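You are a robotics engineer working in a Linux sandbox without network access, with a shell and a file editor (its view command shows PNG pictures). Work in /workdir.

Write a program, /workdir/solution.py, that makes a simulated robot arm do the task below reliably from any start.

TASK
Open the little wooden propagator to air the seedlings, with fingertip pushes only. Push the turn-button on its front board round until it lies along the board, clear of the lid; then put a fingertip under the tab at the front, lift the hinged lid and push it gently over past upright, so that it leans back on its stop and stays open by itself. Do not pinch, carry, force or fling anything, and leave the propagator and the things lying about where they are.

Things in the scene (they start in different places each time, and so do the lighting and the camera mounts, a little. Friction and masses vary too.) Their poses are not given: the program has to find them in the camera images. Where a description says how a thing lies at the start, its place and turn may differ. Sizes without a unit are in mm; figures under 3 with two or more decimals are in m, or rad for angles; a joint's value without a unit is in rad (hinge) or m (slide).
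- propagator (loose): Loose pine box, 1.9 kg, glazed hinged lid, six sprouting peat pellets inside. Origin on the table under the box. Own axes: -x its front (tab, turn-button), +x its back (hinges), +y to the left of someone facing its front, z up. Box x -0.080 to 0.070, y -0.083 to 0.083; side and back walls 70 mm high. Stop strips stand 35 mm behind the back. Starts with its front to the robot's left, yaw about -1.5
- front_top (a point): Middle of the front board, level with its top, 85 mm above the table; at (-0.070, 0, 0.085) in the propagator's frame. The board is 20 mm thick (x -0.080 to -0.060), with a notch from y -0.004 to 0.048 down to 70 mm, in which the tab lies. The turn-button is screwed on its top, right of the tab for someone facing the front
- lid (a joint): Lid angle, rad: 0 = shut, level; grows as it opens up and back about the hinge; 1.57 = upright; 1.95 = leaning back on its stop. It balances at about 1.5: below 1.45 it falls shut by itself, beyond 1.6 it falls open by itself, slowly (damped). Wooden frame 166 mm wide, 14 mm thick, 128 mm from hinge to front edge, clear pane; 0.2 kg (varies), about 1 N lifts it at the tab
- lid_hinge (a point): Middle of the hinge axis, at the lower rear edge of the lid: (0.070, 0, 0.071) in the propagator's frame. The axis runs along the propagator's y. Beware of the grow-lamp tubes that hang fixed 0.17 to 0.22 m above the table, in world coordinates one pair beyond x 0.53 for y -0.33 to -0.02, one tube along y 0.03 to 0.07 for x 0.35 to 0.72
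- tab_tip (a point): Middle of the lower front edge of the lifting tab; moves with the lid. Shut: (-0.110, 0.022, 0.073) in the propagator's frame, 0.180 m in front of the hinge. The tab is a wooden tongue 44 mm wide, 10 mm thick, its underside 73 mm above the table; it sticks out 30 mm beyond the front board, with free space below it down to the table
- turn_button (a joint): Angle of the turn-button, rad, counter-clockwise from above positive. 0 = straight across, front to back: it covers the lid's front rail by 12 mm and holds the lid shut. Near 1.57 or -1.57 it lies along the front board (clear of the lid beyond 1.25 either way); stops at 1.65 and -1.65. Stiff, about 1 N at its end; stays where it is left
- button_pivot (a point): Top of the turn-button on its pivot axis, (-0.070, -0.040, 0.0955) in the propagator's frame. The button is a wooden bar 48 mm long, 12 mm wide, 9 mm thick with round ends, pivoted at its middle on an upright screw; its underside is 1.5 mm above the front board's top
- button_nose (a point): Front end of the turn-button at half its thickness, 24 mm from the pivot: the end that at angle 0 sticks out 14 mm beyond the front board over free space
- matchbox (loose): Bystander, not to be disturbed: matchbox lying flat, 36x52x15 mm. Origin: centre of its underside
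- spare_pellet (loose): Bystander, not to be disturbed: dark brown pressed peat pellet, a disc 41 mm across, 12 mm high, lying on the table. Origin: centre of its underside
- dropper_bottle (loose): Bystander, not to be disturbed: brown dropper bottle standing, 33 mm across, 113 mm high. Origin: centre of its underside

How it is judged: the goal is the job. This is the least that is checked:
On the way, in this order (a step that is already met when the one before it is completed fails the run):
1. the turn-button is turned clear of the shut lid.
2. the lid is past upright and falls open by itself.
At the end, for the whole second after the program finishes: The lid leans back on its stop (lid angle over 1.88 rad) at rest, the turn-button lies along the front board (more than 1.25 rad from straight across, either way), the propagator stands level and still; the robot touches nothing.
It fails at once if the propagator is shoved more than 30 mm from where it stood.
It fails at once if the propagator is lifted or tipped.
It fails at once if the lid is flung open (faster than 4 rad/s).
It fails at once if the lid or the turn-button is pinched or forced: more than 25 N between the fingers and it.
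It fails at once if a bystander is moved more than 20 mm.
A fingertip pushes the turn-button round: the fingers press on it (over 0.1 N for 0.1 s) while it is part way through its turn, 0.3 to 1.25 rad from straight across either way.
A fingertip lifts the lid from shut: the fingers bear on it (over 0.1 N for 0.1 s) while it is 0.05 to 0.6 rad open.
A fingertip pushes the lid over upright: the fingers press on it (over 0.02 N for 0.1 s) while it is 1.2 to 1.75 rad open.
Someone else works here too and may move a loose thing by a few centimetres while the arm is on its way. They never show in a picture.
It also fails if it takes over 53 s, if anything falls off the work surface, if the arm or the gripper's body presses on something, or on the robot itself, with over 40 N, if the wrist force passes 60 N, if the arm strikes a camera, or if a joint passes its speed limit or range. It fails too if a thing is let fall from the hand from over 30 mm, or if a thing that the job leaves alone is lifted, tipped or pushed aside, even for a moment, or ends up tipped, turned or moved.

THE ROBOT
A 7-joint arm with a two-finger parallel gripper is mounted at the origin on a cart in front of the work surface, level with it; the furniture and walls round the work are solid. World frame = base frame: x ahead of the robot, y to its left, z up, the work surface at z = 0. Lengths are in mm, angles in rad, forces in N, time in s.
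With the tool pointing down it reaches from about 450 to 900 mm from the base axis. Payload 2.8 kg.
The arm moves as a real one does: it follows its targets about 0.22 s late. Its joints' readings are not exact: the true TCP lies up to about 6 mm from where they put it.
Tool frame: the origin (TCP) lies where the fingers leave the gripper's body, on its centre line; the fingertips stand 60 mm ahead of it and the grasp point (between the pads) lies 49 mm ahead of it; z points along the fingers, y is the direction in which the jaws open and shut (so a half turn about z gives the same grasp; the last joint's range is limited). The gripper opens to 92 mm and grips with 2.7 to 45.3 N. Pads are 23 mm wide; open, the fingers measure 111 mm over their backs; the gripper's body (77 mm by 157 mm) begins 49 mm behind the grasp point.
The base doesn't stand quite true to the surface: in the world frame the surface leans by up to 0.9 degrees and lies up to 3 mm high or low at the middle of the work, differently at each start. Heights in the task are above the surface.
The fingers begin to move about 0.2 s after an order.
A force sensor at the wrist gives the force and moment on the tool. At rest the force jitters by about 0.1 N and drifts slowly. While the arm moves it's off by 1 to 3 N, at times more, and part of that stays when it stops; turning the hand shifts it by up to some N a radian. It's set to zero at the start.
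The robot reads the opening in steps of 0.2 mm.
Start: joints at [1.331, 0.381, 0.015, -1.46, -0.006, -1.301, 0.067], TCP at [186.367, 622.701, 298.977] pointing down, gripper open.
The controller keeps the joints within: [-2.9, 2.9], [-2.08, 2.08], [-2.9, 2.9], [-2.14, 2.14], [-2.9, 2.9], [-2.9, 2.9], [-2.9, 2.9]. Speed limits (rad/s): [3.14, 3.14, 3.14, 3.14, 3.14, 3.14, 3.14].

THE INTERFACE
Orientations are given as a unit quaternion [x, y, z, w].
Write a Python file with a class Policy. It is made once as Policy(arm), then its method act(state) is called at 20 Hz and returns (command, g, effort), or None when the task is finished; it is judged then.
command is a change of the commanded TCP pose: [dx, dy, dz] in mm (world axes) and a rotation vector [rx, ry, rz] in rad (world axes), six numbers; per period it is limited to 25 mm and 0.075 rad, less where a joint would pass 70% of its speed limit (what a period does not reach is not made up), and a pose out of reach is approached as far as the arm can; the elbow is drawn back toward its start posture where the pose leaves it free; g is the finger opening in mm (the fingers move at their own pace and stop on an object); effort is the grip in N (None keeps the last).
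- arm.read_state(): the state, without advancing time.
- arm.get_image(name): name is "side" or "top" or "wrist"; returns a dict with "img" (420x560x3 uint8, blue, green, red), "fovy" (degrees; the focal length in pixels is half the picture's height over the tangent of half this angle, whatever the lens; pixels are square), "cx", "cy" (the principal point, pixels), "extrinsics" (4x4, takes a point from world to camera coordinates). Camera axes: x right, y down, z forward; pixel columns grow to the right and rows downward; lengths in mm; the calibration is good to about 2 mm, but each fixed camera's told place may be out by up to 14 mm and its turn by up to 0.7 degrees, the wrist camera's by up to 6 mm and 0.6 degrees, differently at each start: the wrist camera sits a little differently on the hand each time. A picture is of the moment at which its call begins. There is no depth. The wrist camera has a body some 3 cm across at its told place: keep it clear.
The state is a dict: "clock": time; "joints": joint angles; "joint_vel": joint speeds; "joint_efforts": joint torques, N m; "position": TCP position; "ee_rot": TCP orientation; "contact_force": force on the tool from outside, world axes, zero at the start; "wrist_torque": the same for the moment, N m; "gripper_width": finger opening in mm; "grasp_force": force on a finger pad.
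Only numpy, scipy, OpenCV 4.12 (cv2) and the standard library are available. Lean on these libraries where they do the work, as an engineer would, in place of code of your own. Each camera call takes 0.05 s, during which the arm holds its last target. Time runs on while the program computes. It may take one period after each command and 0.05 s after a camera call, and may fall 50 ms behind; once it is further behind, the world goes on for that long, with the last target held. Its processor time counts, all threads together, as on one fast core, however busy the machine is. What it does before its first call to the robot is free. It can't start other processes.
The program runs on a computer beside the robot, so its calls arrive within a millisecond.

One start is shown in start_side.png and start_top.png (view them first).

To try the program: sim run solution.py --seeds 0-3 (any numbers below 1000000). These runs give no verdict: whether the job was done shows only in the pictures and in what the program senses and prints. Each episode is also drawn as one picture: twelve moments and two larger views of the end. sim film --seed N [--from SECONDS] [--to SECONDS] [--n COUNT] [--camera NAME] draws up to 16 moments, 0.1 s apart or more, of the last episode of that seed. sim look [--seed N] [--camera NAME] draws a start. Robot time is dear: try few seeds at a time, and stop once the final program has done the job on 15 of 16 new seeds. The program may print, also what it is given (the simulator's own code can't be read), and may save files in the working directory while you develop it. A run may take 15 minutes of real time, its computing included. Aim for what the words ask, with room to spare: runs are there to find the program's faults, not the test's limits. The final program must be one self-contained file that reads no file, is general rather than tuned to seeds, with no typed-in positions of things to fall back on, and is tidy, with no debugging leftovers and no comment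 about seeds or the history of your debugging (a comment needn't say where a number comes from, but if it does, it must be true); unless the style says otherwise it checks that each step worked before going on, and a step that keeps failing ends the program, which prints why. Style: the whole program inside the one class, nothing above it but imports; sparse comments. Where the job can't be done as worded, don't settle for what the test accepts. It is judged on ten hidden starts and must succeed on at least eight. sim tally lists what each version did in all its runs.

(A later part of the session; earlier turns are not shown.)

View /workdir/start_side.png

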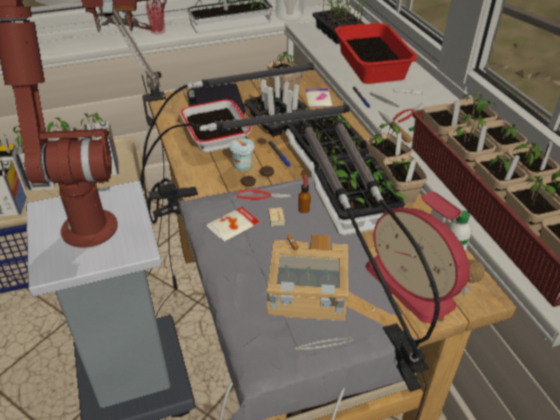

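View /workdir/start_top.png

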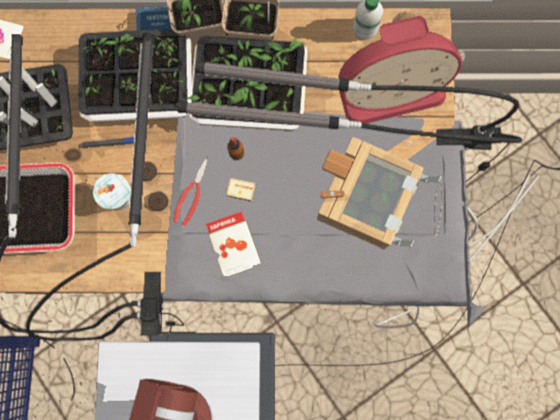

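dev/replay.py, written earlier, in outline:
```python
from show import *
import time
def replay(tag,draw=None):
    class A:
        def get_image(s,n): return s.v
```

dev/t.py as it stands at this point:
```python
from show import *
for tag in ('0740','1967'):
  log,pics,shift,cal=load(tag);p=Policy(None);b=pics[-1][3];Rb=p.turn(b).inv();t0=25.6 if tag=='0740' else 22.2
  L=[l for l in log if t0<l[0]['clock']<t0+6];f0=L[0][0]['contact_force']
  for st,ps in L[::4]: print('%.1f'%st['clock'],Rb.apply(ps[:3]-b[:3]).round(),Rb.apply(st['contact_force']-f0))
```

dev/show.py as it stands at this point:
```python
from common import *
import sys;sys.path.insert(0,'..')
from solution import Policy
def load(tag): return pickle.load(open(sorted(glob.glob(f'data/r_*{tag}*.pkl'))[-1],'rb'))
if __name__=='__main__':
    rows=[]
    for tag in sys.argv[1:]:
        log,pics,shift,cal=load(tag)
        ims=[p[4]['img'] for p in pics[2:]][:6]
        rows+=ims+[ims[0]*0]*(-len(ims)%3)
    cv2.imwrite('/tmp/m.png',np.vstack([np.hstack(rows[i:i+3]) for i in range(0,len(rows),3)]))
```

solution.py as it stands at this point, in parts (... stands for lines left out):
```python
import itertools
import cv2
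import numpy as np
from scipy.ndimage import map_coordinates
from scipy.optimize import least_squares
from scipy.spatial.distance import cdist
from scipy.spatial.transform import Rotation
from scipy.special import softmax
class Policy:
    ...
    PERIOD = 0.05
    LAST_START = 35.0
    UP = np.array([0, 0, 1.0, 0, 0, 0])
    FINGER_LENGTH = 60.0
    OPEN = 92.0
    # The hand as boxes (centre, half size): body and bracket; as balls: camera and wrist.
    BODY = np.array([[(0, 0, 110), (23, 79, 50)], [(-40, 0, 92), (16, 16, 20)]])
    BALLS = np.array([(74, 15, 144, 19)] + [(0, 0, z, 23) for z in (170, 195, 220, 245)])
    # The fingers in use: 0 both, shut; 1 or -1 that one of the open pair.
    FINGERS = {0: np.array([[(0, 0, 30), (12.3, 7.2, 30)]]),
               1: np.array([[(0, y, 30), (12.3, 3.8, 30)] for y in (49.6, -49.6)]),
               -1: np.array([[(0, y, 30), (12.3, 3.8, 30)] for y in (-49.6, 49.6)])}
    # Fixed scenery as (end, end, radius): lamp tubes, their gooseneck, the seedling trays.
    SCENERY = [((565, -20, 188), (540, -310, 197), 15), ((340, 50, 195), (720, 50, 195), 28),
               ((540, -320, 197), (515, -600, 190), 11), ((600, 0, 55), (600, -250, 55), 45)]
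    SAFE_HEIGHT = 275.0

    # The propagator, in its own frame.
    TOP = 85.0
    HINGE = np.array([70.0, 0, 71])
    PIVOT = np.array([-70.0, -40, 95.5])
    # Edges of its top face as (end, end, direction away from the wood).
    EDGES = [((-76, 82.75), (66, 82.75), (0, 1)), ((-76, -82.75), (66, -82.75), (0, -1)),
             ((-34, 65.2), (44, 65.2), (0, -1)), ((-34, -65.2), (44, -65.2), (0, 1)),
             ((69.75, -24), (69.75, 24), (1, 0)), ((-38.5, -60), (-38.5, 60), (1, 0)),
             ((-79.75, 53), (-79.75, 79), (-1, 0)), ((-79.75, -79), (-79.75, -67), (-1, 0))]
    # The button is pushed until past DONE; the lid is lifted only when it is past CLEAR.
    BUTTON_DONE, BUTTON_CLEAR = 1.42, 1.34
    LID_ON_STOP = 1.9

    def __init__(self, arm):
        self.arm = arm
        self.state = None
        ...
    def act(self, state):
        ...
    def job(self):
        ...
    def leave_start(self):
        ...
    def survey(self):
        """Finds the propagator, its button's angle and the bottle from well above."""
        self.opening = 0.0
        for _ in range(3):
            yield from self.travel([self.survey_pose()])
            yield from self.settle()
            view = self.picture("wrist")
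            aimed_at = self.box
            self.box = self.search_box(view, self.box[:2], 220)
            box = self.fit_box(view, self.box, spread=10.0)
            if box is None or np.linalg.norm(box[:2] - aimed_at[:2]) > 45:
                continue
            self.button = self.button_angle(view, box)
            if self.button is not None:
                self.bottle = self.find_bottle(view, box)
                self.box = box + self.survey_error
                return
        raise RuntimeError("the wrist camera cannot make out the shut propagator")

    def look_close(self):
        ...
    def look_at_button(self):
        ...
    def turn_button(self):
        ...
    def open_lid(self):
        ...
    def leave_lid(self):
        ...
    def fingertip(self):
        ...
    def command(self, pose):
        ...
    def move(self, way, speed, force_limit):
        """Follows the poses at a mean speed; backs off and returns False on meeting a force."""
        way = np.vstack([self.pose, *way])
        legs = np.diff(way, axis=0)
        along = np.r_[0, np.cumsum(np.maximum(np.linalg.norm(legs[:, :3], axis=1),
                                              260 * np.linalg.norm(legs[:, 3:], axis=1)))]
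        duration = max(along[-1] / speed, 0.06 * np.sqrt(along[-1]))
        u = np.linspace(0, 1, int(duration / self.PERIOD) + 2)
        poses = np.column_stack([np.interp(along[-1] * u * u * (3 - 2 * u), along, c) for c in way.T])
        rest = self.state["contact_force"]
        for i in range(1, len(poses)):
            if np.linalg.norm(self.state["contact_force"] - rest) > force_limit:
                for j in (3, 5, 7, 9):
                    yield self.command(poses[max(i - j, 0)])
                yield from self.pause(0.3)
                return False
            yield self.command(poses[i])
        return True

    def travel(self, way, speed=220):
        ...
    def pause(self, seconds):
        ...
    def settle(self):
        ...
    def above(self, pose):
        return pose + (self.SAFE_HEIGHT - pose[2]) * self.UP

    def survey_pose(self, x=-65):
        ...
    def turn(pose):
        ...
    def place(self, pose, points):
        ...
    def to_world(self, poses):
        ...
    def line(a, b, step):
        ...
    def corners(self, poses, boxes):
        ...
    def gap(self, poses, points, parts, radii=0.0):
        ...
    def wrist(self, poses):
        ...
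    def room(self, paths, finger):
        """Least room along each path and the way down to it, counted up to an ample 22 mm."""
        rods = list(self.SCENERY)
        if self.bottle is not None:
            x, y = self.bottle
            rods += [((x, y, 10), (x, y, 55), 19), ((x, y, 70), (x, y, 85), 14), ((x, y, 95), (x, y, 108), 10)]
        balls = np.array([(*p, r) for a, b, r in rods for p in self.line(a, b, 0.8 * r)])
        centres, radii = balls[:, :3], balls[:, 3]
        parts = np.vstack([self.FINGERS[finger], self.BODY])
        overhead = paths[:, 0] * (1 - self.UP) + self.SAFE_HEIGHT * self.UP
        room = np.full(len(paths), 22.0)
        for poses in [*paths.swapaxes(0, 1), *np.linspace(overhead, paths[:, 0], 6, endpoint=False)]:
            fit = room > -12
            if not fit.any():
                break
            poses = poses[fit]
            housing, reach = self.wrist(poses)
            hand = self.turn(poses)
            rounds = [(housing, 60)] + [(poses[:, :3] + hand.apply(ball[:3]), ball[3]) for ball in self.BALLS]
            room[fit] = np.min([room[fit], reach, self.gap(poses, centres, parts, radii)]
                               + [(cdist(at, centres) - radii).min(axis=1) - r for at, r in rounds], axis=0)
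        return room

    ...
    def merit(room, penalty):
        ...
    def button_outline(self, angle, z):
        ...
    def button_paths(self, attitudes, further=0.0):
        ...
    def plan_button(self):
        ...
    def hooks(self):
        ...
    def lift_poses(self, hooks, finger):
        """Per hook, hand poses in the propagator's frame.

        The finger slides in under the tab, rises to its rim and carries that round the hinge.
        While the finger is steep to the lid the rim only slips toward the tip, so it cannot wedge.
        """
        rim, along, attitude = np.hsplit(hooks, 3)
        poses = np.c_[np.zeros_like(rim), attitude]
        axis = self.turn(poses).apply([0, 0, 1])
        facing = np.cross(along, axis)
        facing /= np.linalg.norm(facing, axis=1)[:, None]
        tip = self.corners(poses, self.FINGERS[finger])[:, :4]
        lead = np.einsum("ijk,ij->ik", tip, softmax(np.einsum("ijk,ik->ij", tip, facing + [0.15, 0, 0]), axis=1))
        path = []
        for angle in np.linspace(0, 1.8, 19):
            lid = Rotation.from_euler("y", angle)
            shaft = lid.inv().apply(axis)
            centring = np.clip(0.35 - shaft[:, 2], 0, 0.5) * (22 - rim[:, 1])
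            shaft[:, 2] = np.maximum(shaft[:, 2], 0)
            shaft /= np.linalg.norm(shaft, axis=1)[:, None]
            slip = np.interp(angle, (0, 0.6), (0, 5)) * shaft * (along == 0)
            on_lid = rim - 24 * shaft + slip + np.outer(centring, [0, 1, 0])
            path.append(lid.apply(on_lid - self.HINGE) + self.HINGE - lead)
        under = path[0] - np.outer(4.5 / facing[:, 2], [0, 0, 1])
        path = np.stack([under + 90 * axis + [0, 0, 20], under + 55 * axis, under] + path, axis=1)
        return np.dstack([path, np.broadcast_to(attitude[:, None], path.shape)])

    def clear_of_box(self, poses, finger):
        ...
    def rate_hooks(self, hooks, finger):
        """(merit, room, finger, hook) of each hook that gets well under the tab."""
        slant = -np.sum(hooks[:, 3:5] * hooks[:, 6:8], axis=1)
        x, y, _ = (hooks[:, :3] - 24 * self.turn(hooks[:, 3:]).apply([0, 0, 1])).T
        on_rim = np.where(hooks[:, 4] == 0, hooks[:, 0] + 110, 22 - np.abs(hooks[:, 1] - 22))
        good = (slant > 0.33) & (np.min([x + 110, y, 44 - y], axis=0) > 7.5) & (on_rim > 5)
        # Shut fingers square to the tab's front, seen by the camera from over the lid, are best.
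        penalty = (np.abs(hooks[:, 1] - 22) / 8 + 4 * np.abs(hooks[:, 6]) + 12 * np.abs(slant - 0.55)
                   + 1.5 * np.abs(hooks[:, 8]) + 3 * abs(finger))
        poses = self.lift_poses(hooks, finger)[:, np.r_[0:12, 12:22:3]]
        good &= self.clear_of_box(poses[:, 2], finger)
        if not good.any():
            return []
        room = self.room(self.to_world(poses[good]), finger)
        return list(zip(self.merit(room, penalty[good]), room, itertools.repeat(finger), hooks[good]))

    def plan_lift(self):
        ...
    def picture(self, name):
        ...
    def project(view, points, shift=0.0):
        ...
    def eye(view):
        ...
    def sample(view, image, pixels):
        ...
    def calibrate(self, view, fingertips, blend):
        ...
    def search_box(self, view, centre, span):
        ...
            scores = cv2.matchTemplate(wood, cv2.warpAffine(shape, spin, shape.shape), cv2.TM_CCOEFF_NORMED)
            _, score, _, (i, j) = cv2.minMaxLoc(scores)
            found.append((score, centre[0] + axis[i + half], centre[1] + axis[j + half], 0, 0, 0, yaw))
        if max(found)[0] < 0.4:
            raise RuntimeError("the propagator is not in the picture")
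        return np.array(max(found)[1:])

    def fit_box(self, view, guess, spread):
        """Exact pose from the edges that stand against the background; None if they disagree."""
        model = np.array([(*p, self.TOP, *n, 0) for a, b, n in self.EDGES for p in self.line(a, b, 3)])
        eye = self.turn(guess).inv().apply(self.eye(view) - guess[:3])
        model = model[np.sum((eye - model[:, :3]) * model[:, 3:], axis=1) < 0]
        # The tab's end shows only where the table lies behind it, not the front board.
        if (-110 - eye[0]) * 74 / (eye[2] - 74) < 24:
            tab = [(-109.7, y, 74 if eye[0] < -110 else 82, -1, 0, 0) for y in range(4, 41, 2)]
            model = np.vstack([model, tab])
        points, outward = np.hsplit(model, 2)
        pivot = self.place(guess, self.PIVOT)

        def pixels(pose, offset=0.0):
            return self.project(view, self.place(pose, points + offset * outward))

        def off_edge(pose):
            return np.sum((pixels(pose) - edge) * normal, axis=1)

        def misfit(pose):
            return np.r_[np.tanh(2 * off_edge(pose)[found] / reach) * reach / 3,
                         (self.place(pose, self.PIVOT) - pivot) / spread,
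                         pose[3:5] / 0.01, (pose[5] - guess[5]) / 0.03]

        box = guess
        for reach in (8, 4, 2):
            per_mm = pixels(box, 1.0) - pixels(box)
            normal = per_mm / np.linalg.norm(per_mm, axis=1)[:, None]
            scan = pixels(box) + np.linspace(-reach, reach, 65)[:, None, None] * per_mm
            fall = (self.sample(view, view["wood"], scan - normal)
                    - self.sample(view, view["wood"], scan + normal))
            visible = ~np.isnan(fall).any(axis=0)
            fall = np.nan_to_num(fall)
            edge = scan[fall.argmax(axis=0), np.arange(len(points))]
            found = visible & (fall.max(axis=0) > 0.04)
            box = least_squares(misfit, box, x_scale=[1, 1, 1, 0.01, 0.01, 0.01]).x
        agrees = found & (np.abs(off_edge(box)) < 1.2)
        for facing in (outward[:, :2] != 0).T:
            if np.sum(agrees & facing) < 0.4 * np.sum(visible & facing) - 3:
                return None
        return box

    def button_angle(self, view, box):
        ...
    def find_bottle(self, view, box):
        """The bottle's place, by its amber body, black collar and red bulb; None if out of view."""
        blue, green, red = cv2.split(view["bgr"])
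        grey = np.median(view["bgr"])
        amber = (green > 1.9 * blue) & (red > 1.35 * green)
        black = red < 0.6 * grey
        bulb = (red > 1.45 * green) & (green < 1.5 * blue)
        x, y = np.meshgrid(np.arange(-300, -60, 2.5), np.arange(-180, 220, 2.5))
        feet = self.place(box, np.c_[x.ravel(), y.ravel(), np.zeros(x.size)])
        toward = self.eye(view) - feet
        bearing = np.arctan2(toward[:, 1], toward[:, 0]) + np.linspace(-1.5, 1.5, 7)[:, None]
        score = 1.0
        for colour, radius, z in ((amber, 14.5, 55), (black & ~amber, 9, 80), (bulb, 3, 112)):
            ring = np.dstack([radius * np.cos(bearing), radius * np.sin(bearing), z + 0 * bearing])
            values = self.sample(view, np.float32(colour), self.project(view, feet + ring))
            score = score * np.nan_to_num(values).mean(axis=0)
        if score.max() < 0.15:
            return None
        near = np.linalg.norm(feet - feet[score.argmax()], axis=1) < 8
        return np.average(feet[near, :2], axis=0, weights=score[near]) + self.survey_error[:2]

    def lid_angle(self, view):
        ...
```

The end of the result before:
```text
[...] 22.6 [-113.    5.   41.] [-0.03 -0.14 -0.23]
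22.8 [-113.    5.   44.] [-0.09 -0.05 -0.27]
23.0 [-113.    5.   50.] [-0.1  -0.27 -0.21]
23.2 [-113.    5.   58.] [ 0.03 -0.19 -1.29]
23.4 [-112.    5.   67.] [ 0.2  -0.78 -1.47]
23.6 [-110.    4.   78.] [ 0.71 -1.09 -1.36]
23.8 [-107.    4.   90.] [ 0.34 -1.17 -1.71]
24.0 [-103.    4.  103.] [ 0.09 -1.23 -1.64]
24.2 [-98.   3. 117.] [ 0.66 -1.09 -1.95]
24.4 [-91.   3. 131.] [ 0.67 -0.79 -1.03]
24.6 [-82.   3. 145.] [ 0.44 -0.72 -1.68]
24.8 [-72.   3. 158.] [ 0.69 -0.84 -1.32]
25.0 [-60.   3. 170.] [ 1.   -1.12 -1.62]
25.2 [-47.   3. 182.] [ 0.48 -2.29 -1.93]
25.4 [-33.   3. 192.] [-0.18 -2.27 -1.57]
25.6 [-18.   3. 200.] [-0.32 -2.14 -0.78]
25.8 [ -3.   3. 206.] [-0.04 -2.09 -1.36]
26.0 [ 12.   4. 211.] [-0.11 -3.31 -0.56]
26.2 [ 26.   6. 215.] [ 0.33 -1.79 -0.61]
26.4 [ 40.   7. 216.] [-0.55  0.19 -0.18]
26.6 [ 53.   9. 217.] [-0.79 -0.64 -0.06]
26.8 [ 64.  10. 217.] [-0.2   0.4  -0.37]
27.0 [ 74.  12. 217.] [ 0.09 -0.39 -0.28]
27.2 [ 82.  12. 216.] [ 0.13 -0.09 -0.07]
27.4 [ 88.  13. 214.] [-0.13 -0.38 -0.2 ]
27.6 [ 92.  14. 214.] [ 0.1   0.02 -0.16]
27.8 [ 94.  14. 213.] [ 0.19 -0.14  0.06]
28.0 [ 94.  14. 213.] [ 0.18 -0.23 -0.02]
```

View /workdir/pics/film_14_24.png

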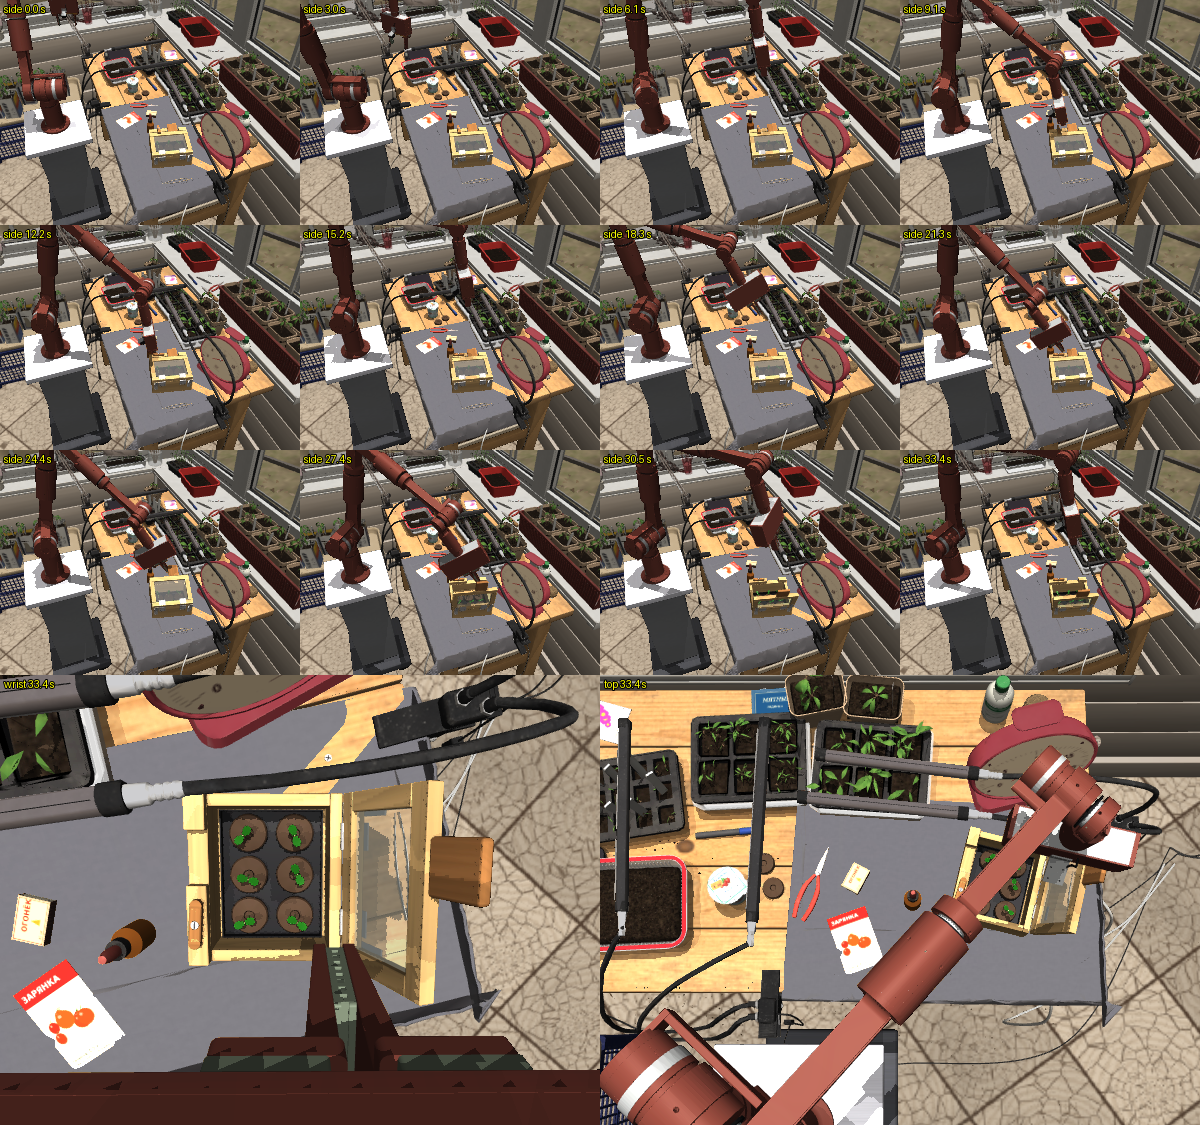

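```bash
cd /workdir; python3 - <<'E'
s=open('solution.py').read()
def rep(a,b):
    global s
    assert s.count(a)==1,a;s=s.replace(a,b)
rep('''            slip = np.interp(angle, (0, 0.6), (0, 5)) * shaft * (along == 0)
''','''            slip = np.interp(angle, (0, 0.5, 1.0, 1.4), (0, 1, 1, 0.5)) * most_slip * shaft
''')
rep('''        path = []
        for angle in np.linspace(0, 1.8, 19):''','''        most_slip = np.where(along[:, 1:2] == 0, [0, 3, 3], [8, 0, 8])
        path = []
        for angle in np.linspace(0, 1.8, 19):''')
rep('''        rest = self.state["contact_force"]
''','''        rest = self.state["contact_force"]
        # Turning the hand shifts the sensor's zero, so then only a quick rise counts.
        forget = 0.1 if np.abs(legs[:, 3:]).sum() > 0.1 else 0.0
''')
rep('''            yield self.command(poses[i])
''','''            rest = rest + forget * (self.state["contact_force"] - rest)
            yield self.command(poses[i])
''')
rep('''                self.bottle = self.find_bottle(view, box)
''','''                self.bottle = self.find_bottle(view, box) or self.bottle
''')
rep('return np.average(feet[near, :2], axis=0, weights=score[near]) + self.survey_error[:2]','return tuple(np.average(feet[near, :2], axis=0, weights=score[near]) + self.survey_error[:2])')
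rep('centres, radii = balls[:, :3], balls[:, 3]','centres, radii = balls[:, :3] + [0, 0, self.box[2]], balls[:, 3]')
open('solution.py','w').write(s)
E
python3 dev/mk.py; sim run dev/dbg.py --seeds 4,200-204 | grep -v "move 20 4 True\|move 30 4 True\|drawn"
```

```text
seed 4: ran (35.98 s, 0.57 s of it while the program computed)
  peaks (forces smoothed over 0.04 s; joint_speed as a share of its limit): {'wrist_N': 3.26, 'joint_speed': 0.51}
  printed:
    5.3 shift [ 0.86 -0.69  3.47]
    6.0 fit [ 433.91 -334.64    7.69    0.      0.     -1.29] [-1.09  0.36  7.69  0.    0.    0.01]
    6.0 button 0.09
    6.0 bottle None
    6.0 btn [[0. 0. 0.]] [20.07] 20.0
    9.2 fit [ 434.63 -335.1     6.17   -0.      0.     -1.29] [ 0.72 -0.46 -1.52 -0.01 -0.   -0.  ]
    9.2 button 0.11
    12.8 move 18 6 True maxF 2.5 q [-0.22  0.2  -0.36 -2.07  0.09 -0.89  0.66] err 1.3
    14.8 fit [ 434.85 -335.49    6.03   -0.      0.     -1.29] [ 0.21 -0.38 -0.14  0.   -0.    0.  ]
    14.8 button 1.49
    18.1 fit [ 433.92 -335.42    8.11    0.      0.     -1.29] [1.57 0.06 8.11 0.   0.   0.01]
    18.1 button 1.49
    18.1 bottle [-207.14  168.29   -8.49]
    18.1 lift (1, array([[-110.  ,   22.  ,   73.  ,    0.  ,    1.  ,    0.  ,   -0.48,   -0.36,    0.  ]])) [20.74] 21.0
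    21.8 fit [ 435.23 -334.58    5.81   -0.      0.     -1.29] [ 0.38  1.69 -0.64  0.   -0.    0.  ]
    30.3 move 58 6.5 True maxF 3.4 q [-0.26  0.37 -0.25 -1.63 -0.53 -1.29  0.97] err 2.0
    34.1 lid 1.9300000000000004
    34.6 lid 1.9300000000000004
    Done: the lid leans on its stop.
    tag 1799221519837
seed 200: ran (35.96 s, 0.46 s of it while the program computed)
  peaks (forces smoothed over 0.04 s; joint_speed as a share of its limit): {'wrist_N': 4.61, 'joint_speed': 0.54}
  printed:
    5.7 shift [-0.71 -0.24  1.13]
    6.3 fit [ 450.37 -396.45    3.27   -0.     -0.01   -1.7 ] [ 0.37  1.05  3.27 -0.   -0.01  0.  ]
    6.3 button -0.04
    6.3 bottle None
    6.3 btn [[ 0.17 -0.    0.  ]] [20.45] 26.0
    9.5 fit [ 451.81 -397.81    7.74   -0.01   -0.     -1.71] [ 1.45 -1.37  4.46 -0.01  0.   -0.01]
    9.5 button 0.08
    13.4 move 18 6 True maxF 2.8 q [-0.33  0.23 -0.29 -2.02  0.21 -0.76  0.95] err 1.3
    15.1 fit [ 451.58 -397.86    8.04   -0.     -0.     -1.71] [-0.23 -0.05  0.3   0.    0.    0.  ]
    15.1 button 1.55
    18.3 fit [ 448.3  -397.39   -4.62    0.     -0.     -1.71] [-0.78  0.47 -4.62  0.   -0.   -0.01]
    18.3 button 1.56
    18.3 bottle None
    18.3 lift (1, array([[-110.  ,   10.  ,   73.  ,    0.  ,    1.  ,    0.  ,   -0.  ,   -0.48,    0.  ]])) [15.2] 16.0
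    21.9 fit [ 453.23 -396.86    5.53   -0.     -0.01   -1.71] [ 3.72  1.94  5.39 -0.   -0.01  0.  ]
    30.4 move 58 6.5 True maxF 5.1 q [-0.39  0.28 -0.28 -1.77 -0.43 -0.91  1.3 ] err 2.1
    34.1 lid 1.9700000000000004
    34.6 lid 1.9700000000000004
    Done: the lid leans on its stop.
    tag 1799221522316
seed 201: ran (38.73 s, 0.58 s of it while the program computed)
  peaks (forces smoothed over 0.04 s; joint_speed as a share of its limit): {'wrist_N': 1.97, 'joint_speed': 0.49}
  printed:
    5.5 shift [-0.07  1.78  1.8 ]
    6.1 fit [ 430.5  -366.58    1.79    0.      0.     -1.29] [0.5  0.92 1.79 0.   0.   0.01]
    6.1 button 0.18
    6.1 bottle None
    6.1 btn [[0. 0. 0.]] [22.] 24.0
    9.3 fit [ 429.79 -366.5    -0.49   -0.      0.     -1.29] [-0.71  0.08 -2.28 -0.    0.   -0.  ]
    9.3 button 0.19
    12.8 move 18 6 True maxF 2.3 q [-0.3   0.24 -0.35 -2.04  0.11 -0.88  0.58] err 1.4
    14.8 fit [ 429.77 -366.5    -0.43   -0.      0.     -1.29] [-0.02  0.    0.05 -0.   -0.   -0.  ]
    14.8 button 1.5
    18.1 fit [ 430.61 -367.16    2.01    0.01    0.     -1.29] [ 0.84 -0.66  2.01  0.01  0.    0.01]
    18.1 button 1.51
    18.1 bottle [-216.    159.66   -3.43]
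    18.1 lift (0, array([[-110.  ,   22.  ,   73.  ,    0.  ,    1.  ,    0.  ,   -0.24,   -0.36,   -1.18]])) [19.42] 20.0
    23.2 fit [ 429.98 -364.94   -1.33    0.01   -0.     -1.29] [ 0.09  2.13 -1.12  0.01 -0.01  0.  ]
    31.8 move 58 6.5 True maxF 1.9 q [-0.36  0.39 -0.21 -1.61 -0.39 -1.08  2.1 ] err 1.8
    36.8 lid 1.9300000000000004
    37.4 lid 1.9300000000000004
    Done: the lid leans on its stop.
    tag 1799221523698
seed 202: ran (41.02 s, 1.02 s of it while the program computed)
  peaks (forces smoothed over 0.04 s; joint_speed as a share of its limit): {'wrist_N': 2.81, 'joint_speed': 0.51}
  printed:
    5.5 shift [-1.65  5.31  2.7 ]
    6.2 fit [ 400.69 -370.78    2.08    0.      0.     -1.47] [ 0.69  1.72  2.08  0.    0.   -0.01]
    6.2 button -0.21
    6.2 bottle [-234.27  161.23   -2.22]
    6.2 btn [[0. 0. 0.]] [20.17] 20.0
    9.3 fit [ 400.48 -370.18    0.78   -0.     -0.     -1.47] [-0.21  0.6  -1.3  -0.   -0.    0.  ]
    9.3 button -0.2
    12.9 move 18 6 True maxF 2.1 q [-0.26  0.25 -0.34 -2.02  0.11 -0.89  0.82] err 1.6
    14.9 fit [ 400.06 -369.95    0.91   -0.01    0.     -1.47] [-0.42  0.23  0.13 -0.    0.   -0.  ]
    14.9 button -1.5
    18.1 fit [ 400.37 -371.03    4.04    0.      0.     -1.48] [ 0.31  1.42  4.04  0.    0.   -0.02]
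    18.1 button -1.47
    18.1 bottle [-234.25  159.86   -3.41]
    18.1 lift (0, array([[-110.  ,   22.  ,   73.  ,    0.  ,    1.  ,    0.  ,   -0.24,   -0.48,    1.96]])) [19.63] 20.0
    20.8 fit None None
    23.1 fit [ 400.51 -371.54    2.08   -0.      0.     -1.47] [ 0.77  1.17  2.08 -0.    0.   -0.01]
    23.1 button -1.47
    23.1 bottle [-235.67  160.94   -1.28]
    23.1 lift (1, array([[-110.  ,   22.  ,   73.  ,    0.  ,    1.  ,    0.  ,   -0.48,   -0.48,    0.  ]])) [20.57] 21.0
    26.9 fit [ 400.02 -369.61   -0.26    0.      0.     -1.48] [ 0.13  1.1  -1.17  0.01  0.   -0.  ]
    35.3 move 58 6.5 True maxF 2.0 q [-0.29  0.36 -0.29 -1.7  -0.61 -1.25  1.16] err 1.8
    39.1 lid 1.9400000000000004
    39.7 lid 1.9400000000000004
    Done: the lid leans on its stop.
    tag 1799221521967
seed 203: ran (33.11 s, 0.61 s of it while the program computed)
  peaks (forces smoothed over 0.04 s; joint_speed as a share of its limit): {'wrist_N': 2.86, 'joint_speed': 0.56}
  printed:
    5.5 shift [1.65 1.67 5.16]
    6.2 fit [ 464.75 -379.32    4.31   -0.     -0.     -1.8 ] [-0.25  0.68  4.31 -0.   -0.   -0.02]
    6.2 button -0.18
    6.2 bottle [-152.79   14.75   -4.29]
    6.2 btn [[ 0.17 -0.    1.57]] [20.64] 27.0
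    7.9 fit [ 465.76 -378.16    8.53   -0.     -0.     -1.81] [ 1.01  1.16  4.23 -0.   -0.   -0.  ]
    7.9 button -0.22
    11.7 move 18 6 True maxF 2.9 q [-0.22  0.31 -0.33 -1.93  0.21 -0.77 -0.44] err 1.2
    13.7 fit [ 465.16 -378.29    7.26    0.     -0.     -1.81] [-0.61 -0.14 -1.27  0.    0.    0.  ]
    13.7 button -1.5
    15.7 fit [ 464.65 -379.94    4.59   -0.     -0.     -1.8 ] [-0.51  0.85  4.59 -0.   -0.   -0.02]
    15.7 button -1.49
    15.7 bottle [-153.63   14.97   -4.27]
    15.7 lift (0, array([[-100.31,    0.  ,   73.  ,   -1.  ,    0.  ,    0.  ,    0.64,    0.02,   -0.  ]])) [1.11] 3.0
    19.4 fit [ 461.96 -379.63    6.56   -0.      0.     -1.81] [-3.09 -0.72 -0.98 -0.01  0.   -0.  ]
    27.6 move 58 6.5 True maxF 2.2 q [-0.54  0.3  -0.47 -1.75  0.82 -0.8   0.36] err 2.0
    31.2 lid 1.9500000000000004
    31.8 lid 1.9500000000000004
    Done: the lid leans on its stop.
    tag 1799221680083
seed 204: ran (35.48 s, 0.53 s of it while the program computed)
  peaks (forces smoothed over 0.04 s; joint_speed as a share of its limit): {'wrist_N': 2.01, 'joint_speed': 0.52}
  printed:
    5.5 shift [-0.77  1.93  1.47]
    6.1 fit [ 451.97 -350.63    5.66    0.      0.     -1.27] [-0.53  1.87  5.66  0.    0.   -0.01]
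    6.1 button -0.49
    6.1 bottle [-206.83  141.1    -6.5 ]
    6.1 btn [[0. 0. 0.]] [22.] 27.0
    9.2 fit [ 453.23 -349.81    4.82    0.     -0.     -1.27] [ 1.27  0.83 -0.84 -0.   -0.    0.  ]
    9.2 button -0.48
    12.5 move 18 6 True maxF 2.5 q [-0.22  0.28 -0.32 -1.97  0.11 -0.91  0.67] err 1.7
    14.4 fit [ 453.13 -349.98    4.74    0.      0.     -1.27] [-0.11 -0.18 -0.08  0.    0.   -0.  ]
    14.4 button -1.45
    17.7 fit [ 451.75 -351.15    6.11    0.      0.     -1.27] [-1.38  1.33  6.11  0.    0.   -0.01]
    17.7 button -1.43
    17.7 bottle [-208.22  142.38   -6.71]
    17.7 lift (1, array([[-110.  ,   22.  ,   73.  ,    0.  ,    1.  ,    0.  ,   -0.36,   -0.36,    0.  ]])) [18.09] 18.0
    21.3 fit [ 453.83 -349.81    3.84    0.01   -0.     -1.27] [ 0.92  0.69 -1.35  0.   -0.01 -0.  ]
    29.9 move 58 6.5 True maxF 1.8 q [-0.32  0.36 -0.24 -1.62 -0.46 -1.18  0.92] err 2.0
    33.6 lid 1.9400000000000004
    34.1 lid 1.9400000000000004
    Done: the lid leans on its stop.
    tag 1799221703327
6 run
```

```bash
cd /workdir; sim tally | tail -2; cd dev; cat > t.py <<'E'
from replay import *
D=[];replay('2316',D)
log,pics,shift,cal=pickle.load(open('data/r_1799221521967.pkl','rb'))
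class A:
    def get_image(s,n): return s.v
a=A();p=Policy(a);p.camera_shift=shift
n,p.state,p.pose,p.box,a.v=pics[6];v=p.picture(n);b=p.box
im=cv2.resize(a.v['img'],None,fx=2,fy=2,interpolation=cv2.INTER_CUBIC)
for e in p.EDGES:
    q=(p.project(v,p.place(b,np.array([(*e[0],85),(*e[1],85)],float)))*2).astype(int);cv2.line(im,tuple(q[0]),tuple(q[1]),(255,0,0))
w=cv2.resize(cv2.cvtColor(np.uint8(v['wood']*1200*v['clear']),8),None,fx=2,fy=2)
cv2.imwrite('/tmp/m.png',np.vstack([np.hstack([D[0],D[3]]),np.hstack([im,w])]))
E
python3 t.py
```

View /tmp/m.png

```text
version 9, dev/dbg.py: 6 runs, on seeds 4,200-204; peak wrist force 5 N, highest fall 0 mm, largest shift of a thing to be left alone 0 mm
The program as it stands hasn't run.
== 2316 [ 440.   -407.5     0.      0.      0.     -1.74]
shift [-0.71 -0.24  1.13] [-0.71 -0.24  1.13]
2 survey [ 450.37 -396.45    3.27   -0.     -0.01   -1.7 ] -0.04 None
3 close  [ 451.81 -397.81    7.74   -0.01   -0.     -1.71] 0.08 [ 421.41 -322.36  102.62  488.37 -291.36   80.15]
4 close  [ 451.58 -397.86    8.04   -0.     -0.     -1.71] 1.55 [ 421.4  -322.62  103.16  488.28 -291.53   80.57]
5 survey [ 448.3  -397.39   -4.62    0.     -0.     -1.71] 1.56 None
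6 close  [ 453.23 -396.86    5.53   -0.     -0.01   -1.71] 1.55 [ 422.51 -321.8   100.62  489.73 -290.92   78.73]
7 lid 1.9700000000000004
8 lid 1.9700000000000004
```

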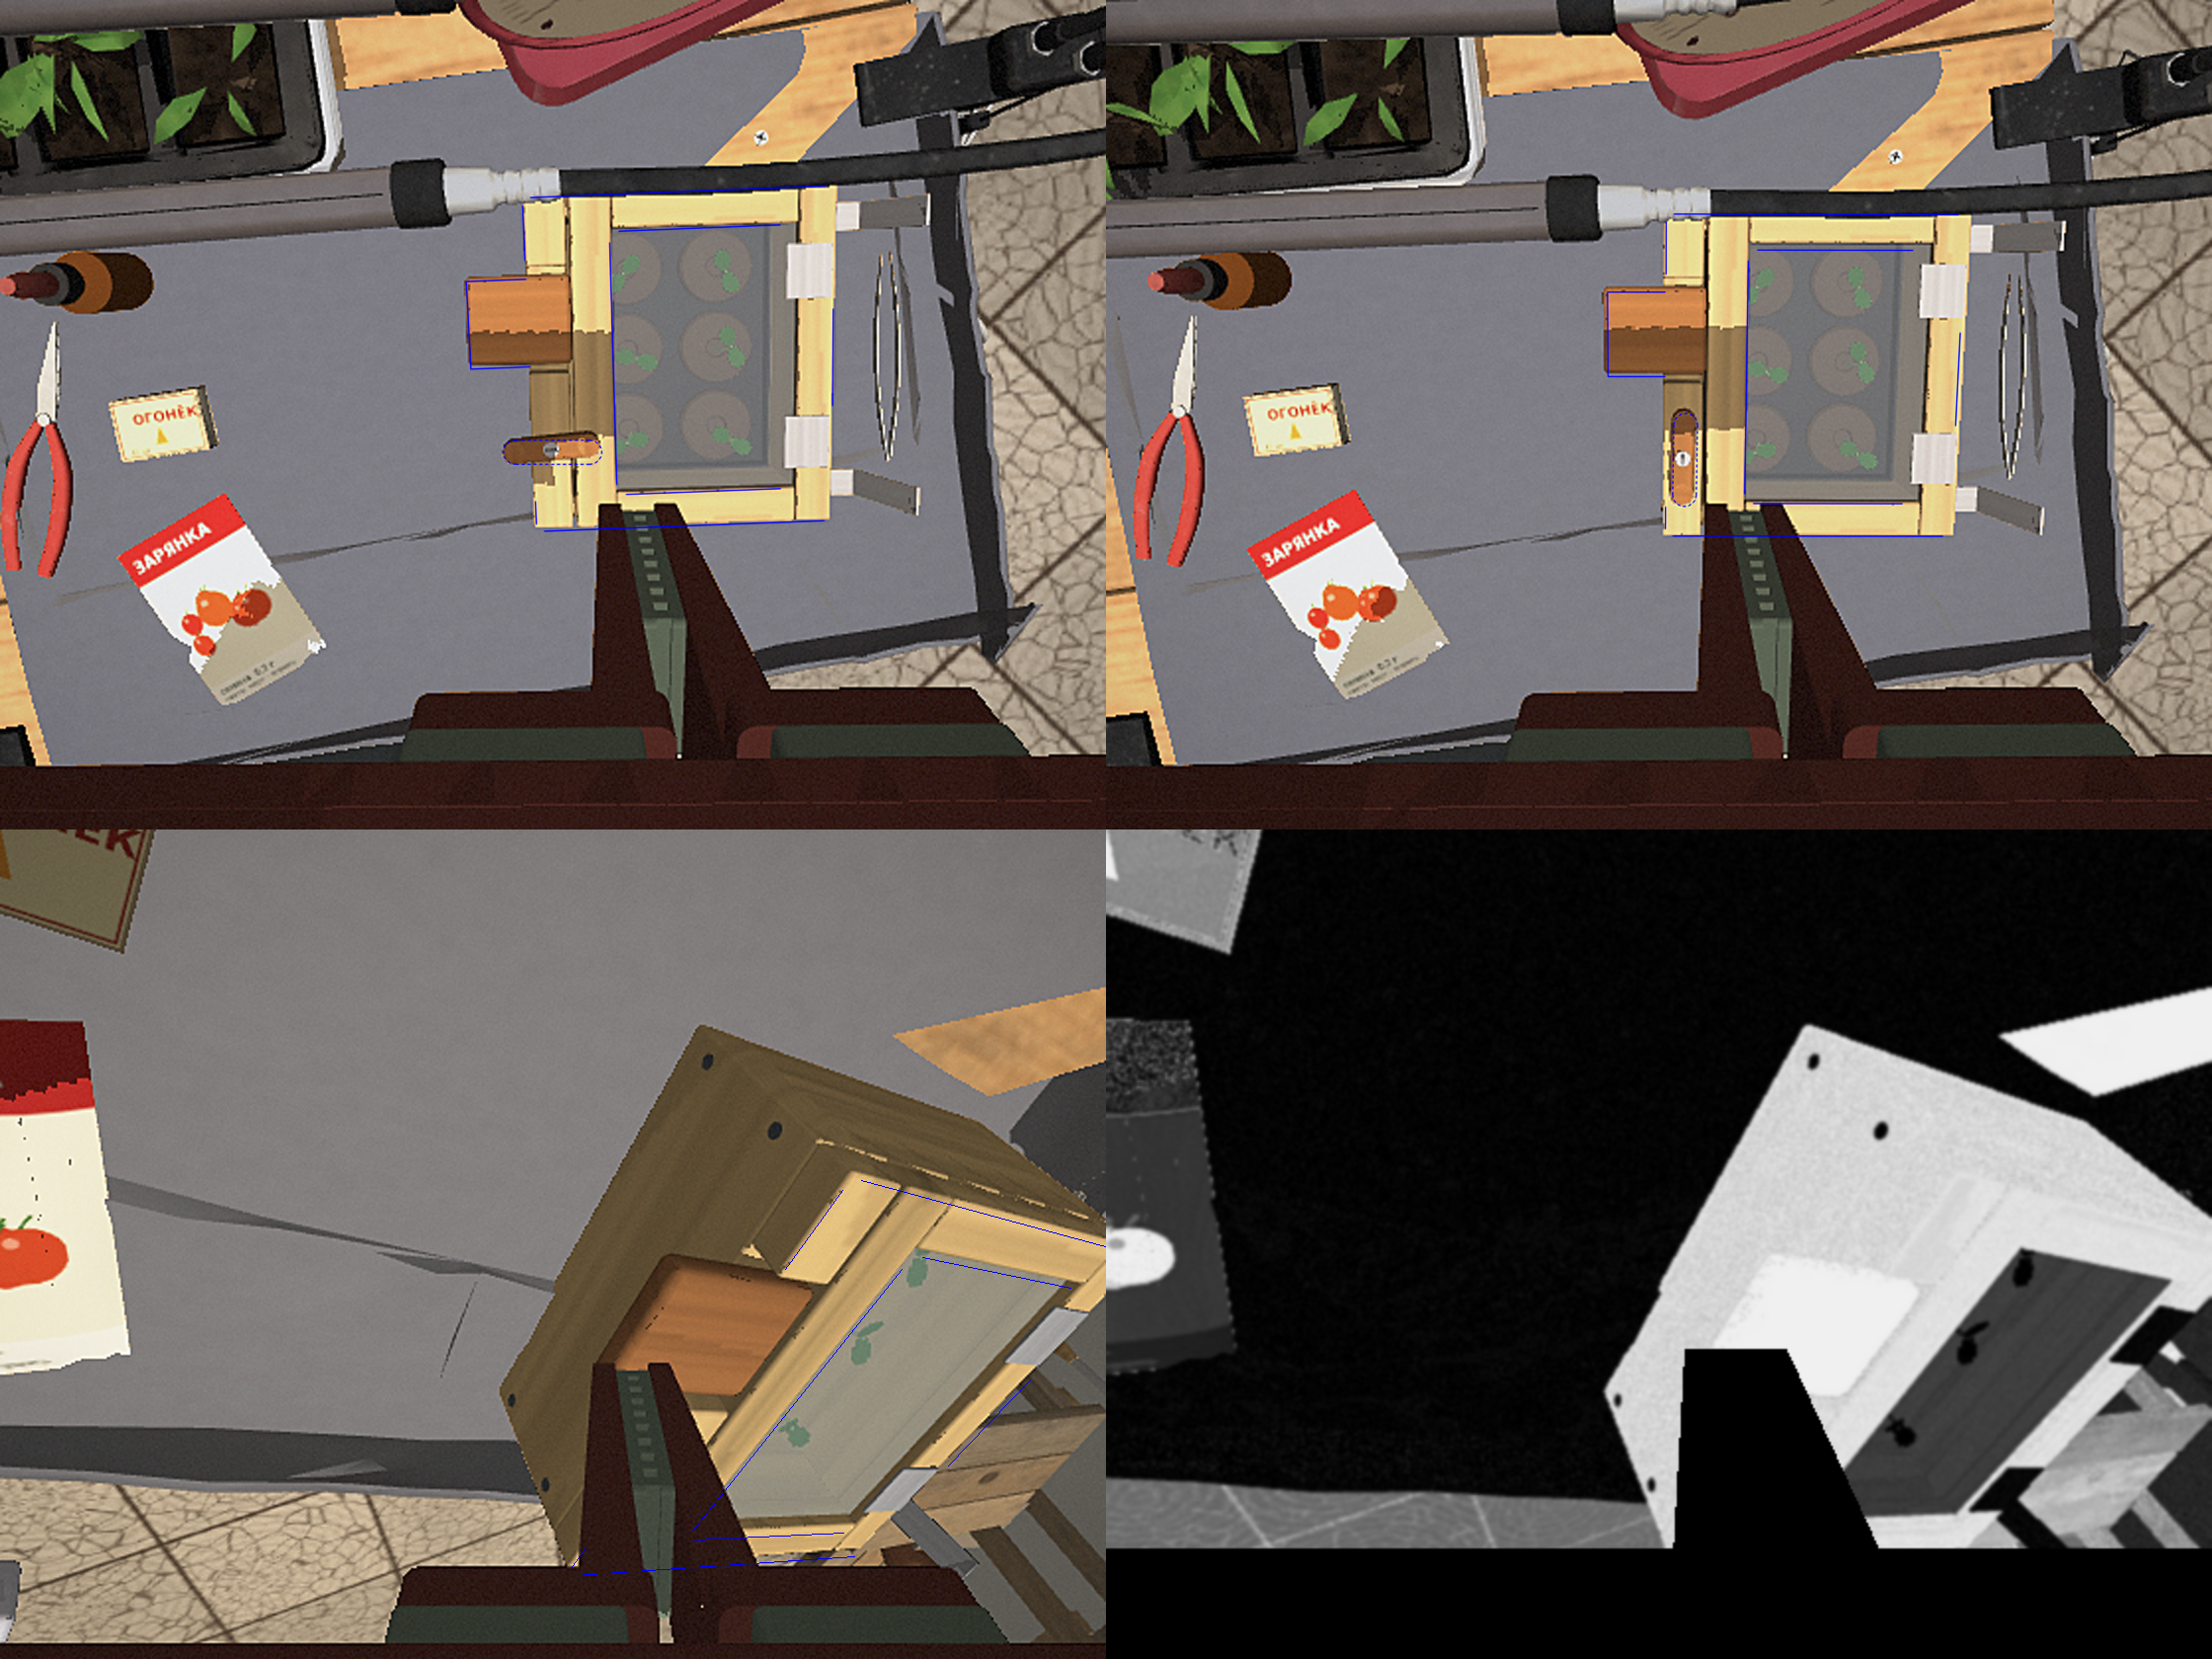

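```bash
cd /workdir; cat > dev/cons.py <<'E'
from show import *
class A:
    def get_image(s,n): return s.v
E1=[];E2=[]
for f in sorted(glob.glob('data/r_*')):
    log,pics,shift,cal=pickle.load(open(f,'rb'))
    if len(pics)<6: continue
    a=A();p=Policy(a);p.camera_shift=shift;ref=None;s=f[-10:-4];sv=None
    for i in range(2,len(pics)):
        n,p.state,p.pose,p.box,a.v=pics[i];v=p.picture(n)
        if p.pose[2]>330:
            if p.turn(p.box).inv().apply(p.pose[:3]-p.box[:3])[0]>20 or (i>6 and f[-8:-4]=='2366'): continue
            b=p.fit_box(v,p.search_box(v,p.box[:2],220),10.);k='S'
        else: b=p.fit_box(v,p.box if ref is None else refb,2.5);k='C'
        if b is None: s+=f' {k}:None';continue
        t=p.place(b,[-110,22,73])
        if k=='C' and ref is None: ref=t;refb=b;s+=f' S0:{(sv-t).round(1)}';E1.append(sv-t)
        elif ref is None: sv=t
        else:
            s+=f' {k}:{(t-ref).round(1)}'
            if k=='S':E1.append(t-ref)
            elif i>5:E2.append(t-ref)
    print(s)
print('survey rms',np.sqrt(np.mean(np.square(E1),0)),np.mean(E1,0),'lift close rms',np.sqrt(np.mean(np.square(E2),0)),np.mean(E2,0))
E
cd dev; python3 cons.py | tail -1; cd ..; python3 - <<'E'
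s=open('solution.py').read()
def rep(a,b):
    global s
    assert s.count(a)==1,a;s=s.replace(a,b)
i=s.index("        model = np.array([(*p, self.TOP, *n, 0)");j=s.index("        pivot = self.place(guess")
s=s[:i]+'''        points, outward = np.hsplit(self.silhouette(self.turn(guess).inv().apply(self.eye(view) - guess[:3])), 2)
        wood = view["wood"].copy()
        for a, b, radius in self.SCENERY[:2]:
            rod = self.line(a, b, 5) + [0, 0, guess[2]]
            depth = rod @ view["E"][2, :3] + view["E"][2, 3]
            for centre, far in zip(self.project(view, rod[depth > 40]), depth[depth > 40]):
                cv2.circle(wood, np.int32(centre), int(view["K"][0, 0] * (radius + 2) / far), np.nan, -1)
'''+s[j:]
rep('''            fall = (self.sample(view, view["wood"], scan - normal)
                    - self.sample(view, view["wood"], scan + normal))
''','''            fall = self.sample(view, wood, scan - normal) - self.sample(view, wood, scan + normal)
''')
rep('''    def fit_box(self''','''    def silhouette(self, eye):
        """Points, with outward directions, on the edges that stand against the background."""
        top, foot = (np.array([(*p, z, *n, 0) for a, b, n in edges for p in self.line(a, b, step)])
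                     for edges, z, step in ((self.TOP_EDGES, self.TOP, 3), (self.FOOT_EDGES, 0, 6)))
        model = [top[np.sum((eye - top[:, :3]) * top[:, 3:], axis=1) < 0],
                 foot[np.sum((eye - foot[:, :3]) * foot[:, 3:], axis=1) > 20]]
        # The tab's end shows only where the table lies behind it, not the front board.
        if (-110 - eye[0]) * 74 / (eye[2] - 74) < 24:
            model.append([(-109.7, y, 74 if eye[0] < -110 else 82, -1, 0, 0) for y in range(4, 41, 2)])
        return np.vstack(model)

    def fit_box(self''')
rep('"""Exact pose from the edges that stand against the background; None if they disagree."""','"""Exact pose from its silhouette where the lamp does not hide it; None if the edges disagree."""')
i=s.index("    # Edges of its top face");j=s.index("    # The button is pushed until")
s=s[:i]+'''    # Edges of its top face and of its foot as (end, end, direction away from the wood).
    TOP_EDGES = [((-76, 82.75), (66, 82.75), (0, 1)), ((-76, -82.75), (66, -82.75), (0, -1)),
                 ((-34, 65.2), (44, 65.2), (0, -1)), ((-34, -65.2), (44, -65.2), (0, 1)),
                 ((69.75, -24), (69.75, 24), (1, 0)), ((-38.5, -60), (-38.5, 60), (1, 0)),
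                 ((-79.75, 53), (-79.75, 79), (-1, 0)), ((-79.75, -79), (-79.75, -67), (-1, 0))]
    FOOT_EDGES = [((-76, 83), (66, 83), (0, 1)), ((-76, -83), (66, -83), (0, -1)),
                  ((-80, -79), (-80, -10), (-1, 0)), ((-80, 54), (-80, 79), (-1, 0))]
'''+s[j:]
i=s.index("    # Fixed scenery");j=s.index("    SAFE_HEIGHT")
s=s[:i]+'''    # Fixed scenery as (end, end, radius): near lamp tube, its gooseneck, cross tube, seedling trays.
    SCENERY = [((565, -20, 188), (540, -310, 197), 15), ((540, -320, 197), (515, -600, 190), 11),
               ((340, 50, 195), (720, 50, 195), 28), ((600, 0, 55), (600, -250, 55), 45)]
'''+s[j:]
rep("+ 1.5 * np.abs(hooks[:, 8]) + 3 * abs(finger))","+ 2.5 * np.abs(hooks[:, 8]) + 2 * abs(finger))")
open('solution.py','w').write(s)
E
cd dev; sed -i 's/p\.EDGES/p.TOP_EDGES/' replay.py t_top.py; python3 cons.py
cat > t.py <<'E'
from show import *
class A:
    def get_image(s,n): return s.v
o=[]
for f,i in (('522316',2),('471802',5),('522316',7),('002366',7),('680083',5),('162235',7)):
    log,pics,shift,cal=load(f);a=A();p=Policy(a);p.camera_shift=shift
    n,p.state,p.pose,p.box,a.v=pics[i];v=p.picture(n);im=a.v['img'].copy()
    for A_,B_,r in p.SCENERY[:2]:
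        for q in p.line(A_,B_,15):
            q=q+[0,0,p.box[2]];d=q@v['E'][2,:3]+v['E'][2,3];cv2.circle(im,np.int32(p.project(v,q)),int(440*r/d),(255,0,0))
    o.append(im)
cv2.imwrite('/tmp/m.png',np.vstack([np.hstack(o[:3]),np.hstack(o[3:])]))
E
python3 t.py
```

View /tmp/m.png

```text
survey rms [1.03 1.5  2.78] [-0.28 -1.    0.25] lift close rms [1.6  0.57 1.14] [ 0.38 -0.15 -0.01]
301319 S0:[1.  0.  1.5] C:[ 0.   0.  -0.1] S:[ 1.4 -0.8  1.4]
002343 S0:[ 0.3 -1.2 -0.5] C:[-0.2 -0.2  0.5] S:[ 0.3 -1.5  1.4] C:[ 0.2 -0.2  0.5]
002366 S0:[-1.   1.2  0.7] C:[ 0.1 -0.   0.2] S:[-0.9  0.6  1. ] C:[ 0.8 -0.1 -2.2]
343566 S0:[-0.2 -2.4  0. ] C:[ 0.1  0.3 -0.1] S:[ 0.1 -3.   1.2] C:[ 1.5 -2.7 -0.3] S:[ 0.  -3.1  0.3] C:[ 1.5 -2.8 -0.5] S:[ 0.3 -2.9  1.5] C:[ 1.1 -0.4  0.1] S:[-0.7 -2.5 -0.3] C:[ 1.6 -2.4 -0.4]
471802 S0:[ 0.4 -1.6 -3.9] C:[ 0.  -0.   0.4] S:[-0.  -0.9 -1. ]
160740 S0:[-0.8  0.   2.2] C:[ 0.  -0.5 -0. ] S:[-0.6 -0.9  2.8] C:[ 0.5 -0.8 -0.4]
160844 S0:[-0.2 -2.4  0.2] C:[0.2 0.4 0. ] S:[-0.2 -2.9  1.3] C:[ 1.5 -2.7 -0.2]
161967 S0:[-0.5  0.5 -2. ] C:[ 0.  -0.1  0.1] S:[-0.1 -0.2 -0.9] C:[-1.4 -0.9 -0.3]
162235 S0:[-1.  -0.2 -0.3] C:[-0.1 -0.1  0.3] S:[-0.9 -1.   0.4] C:[-3.1 -0.2 -1.5]
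519837 S0:[-0.8  0.   2.2] C:[ 0.  -0.5 -0. ] S:[-0.6 -0.9  2.8] C:[0.2 0.1 0.1]
521967 S0:[ 0.9 -1.   1.7] C:[ 0.3  0.4 -0.2] S:[ 0.9 -1.1  3.5] C:[ 2.   0.2 -0.6] S:[ 0.7 -1.5  1.4] C:[ 0.6  0.1 -0.9]
522316 S0:[ 0.4  0.9 -0.4] C:[-0.1 -0.2  0.4] S:[ 0.7  0.1 -0.6] C:[ 1.5  0.3 -2. ]
523698 S0:[ 0.3 -0.4  2.7] C:[ 0.   0.2 -0.2] S:[ 1.1 -1.1  3.2] C:[ 0.3  0.5 -0.3]
680083 S0:[-0.5 -1.1 -2.9] C:[-0.6 -0.5 -1.1] S:[-1.  -1.5 -3.1] C:[-2.1 -0.9 -3.4]
703327 S0:[-0.7 -1.   1. ] C:[ 0.2 -0.3  0.2] S:[-0.5 -1.4  1.5] C:[ 0.9 -0.2 -0.6]
survey rms [0.68 1.51 1.85] [-0.07 -1.03  0.58] lift close rms [1.44 1.35 1.23] [ 0.45 -0.77 -0.77]
```

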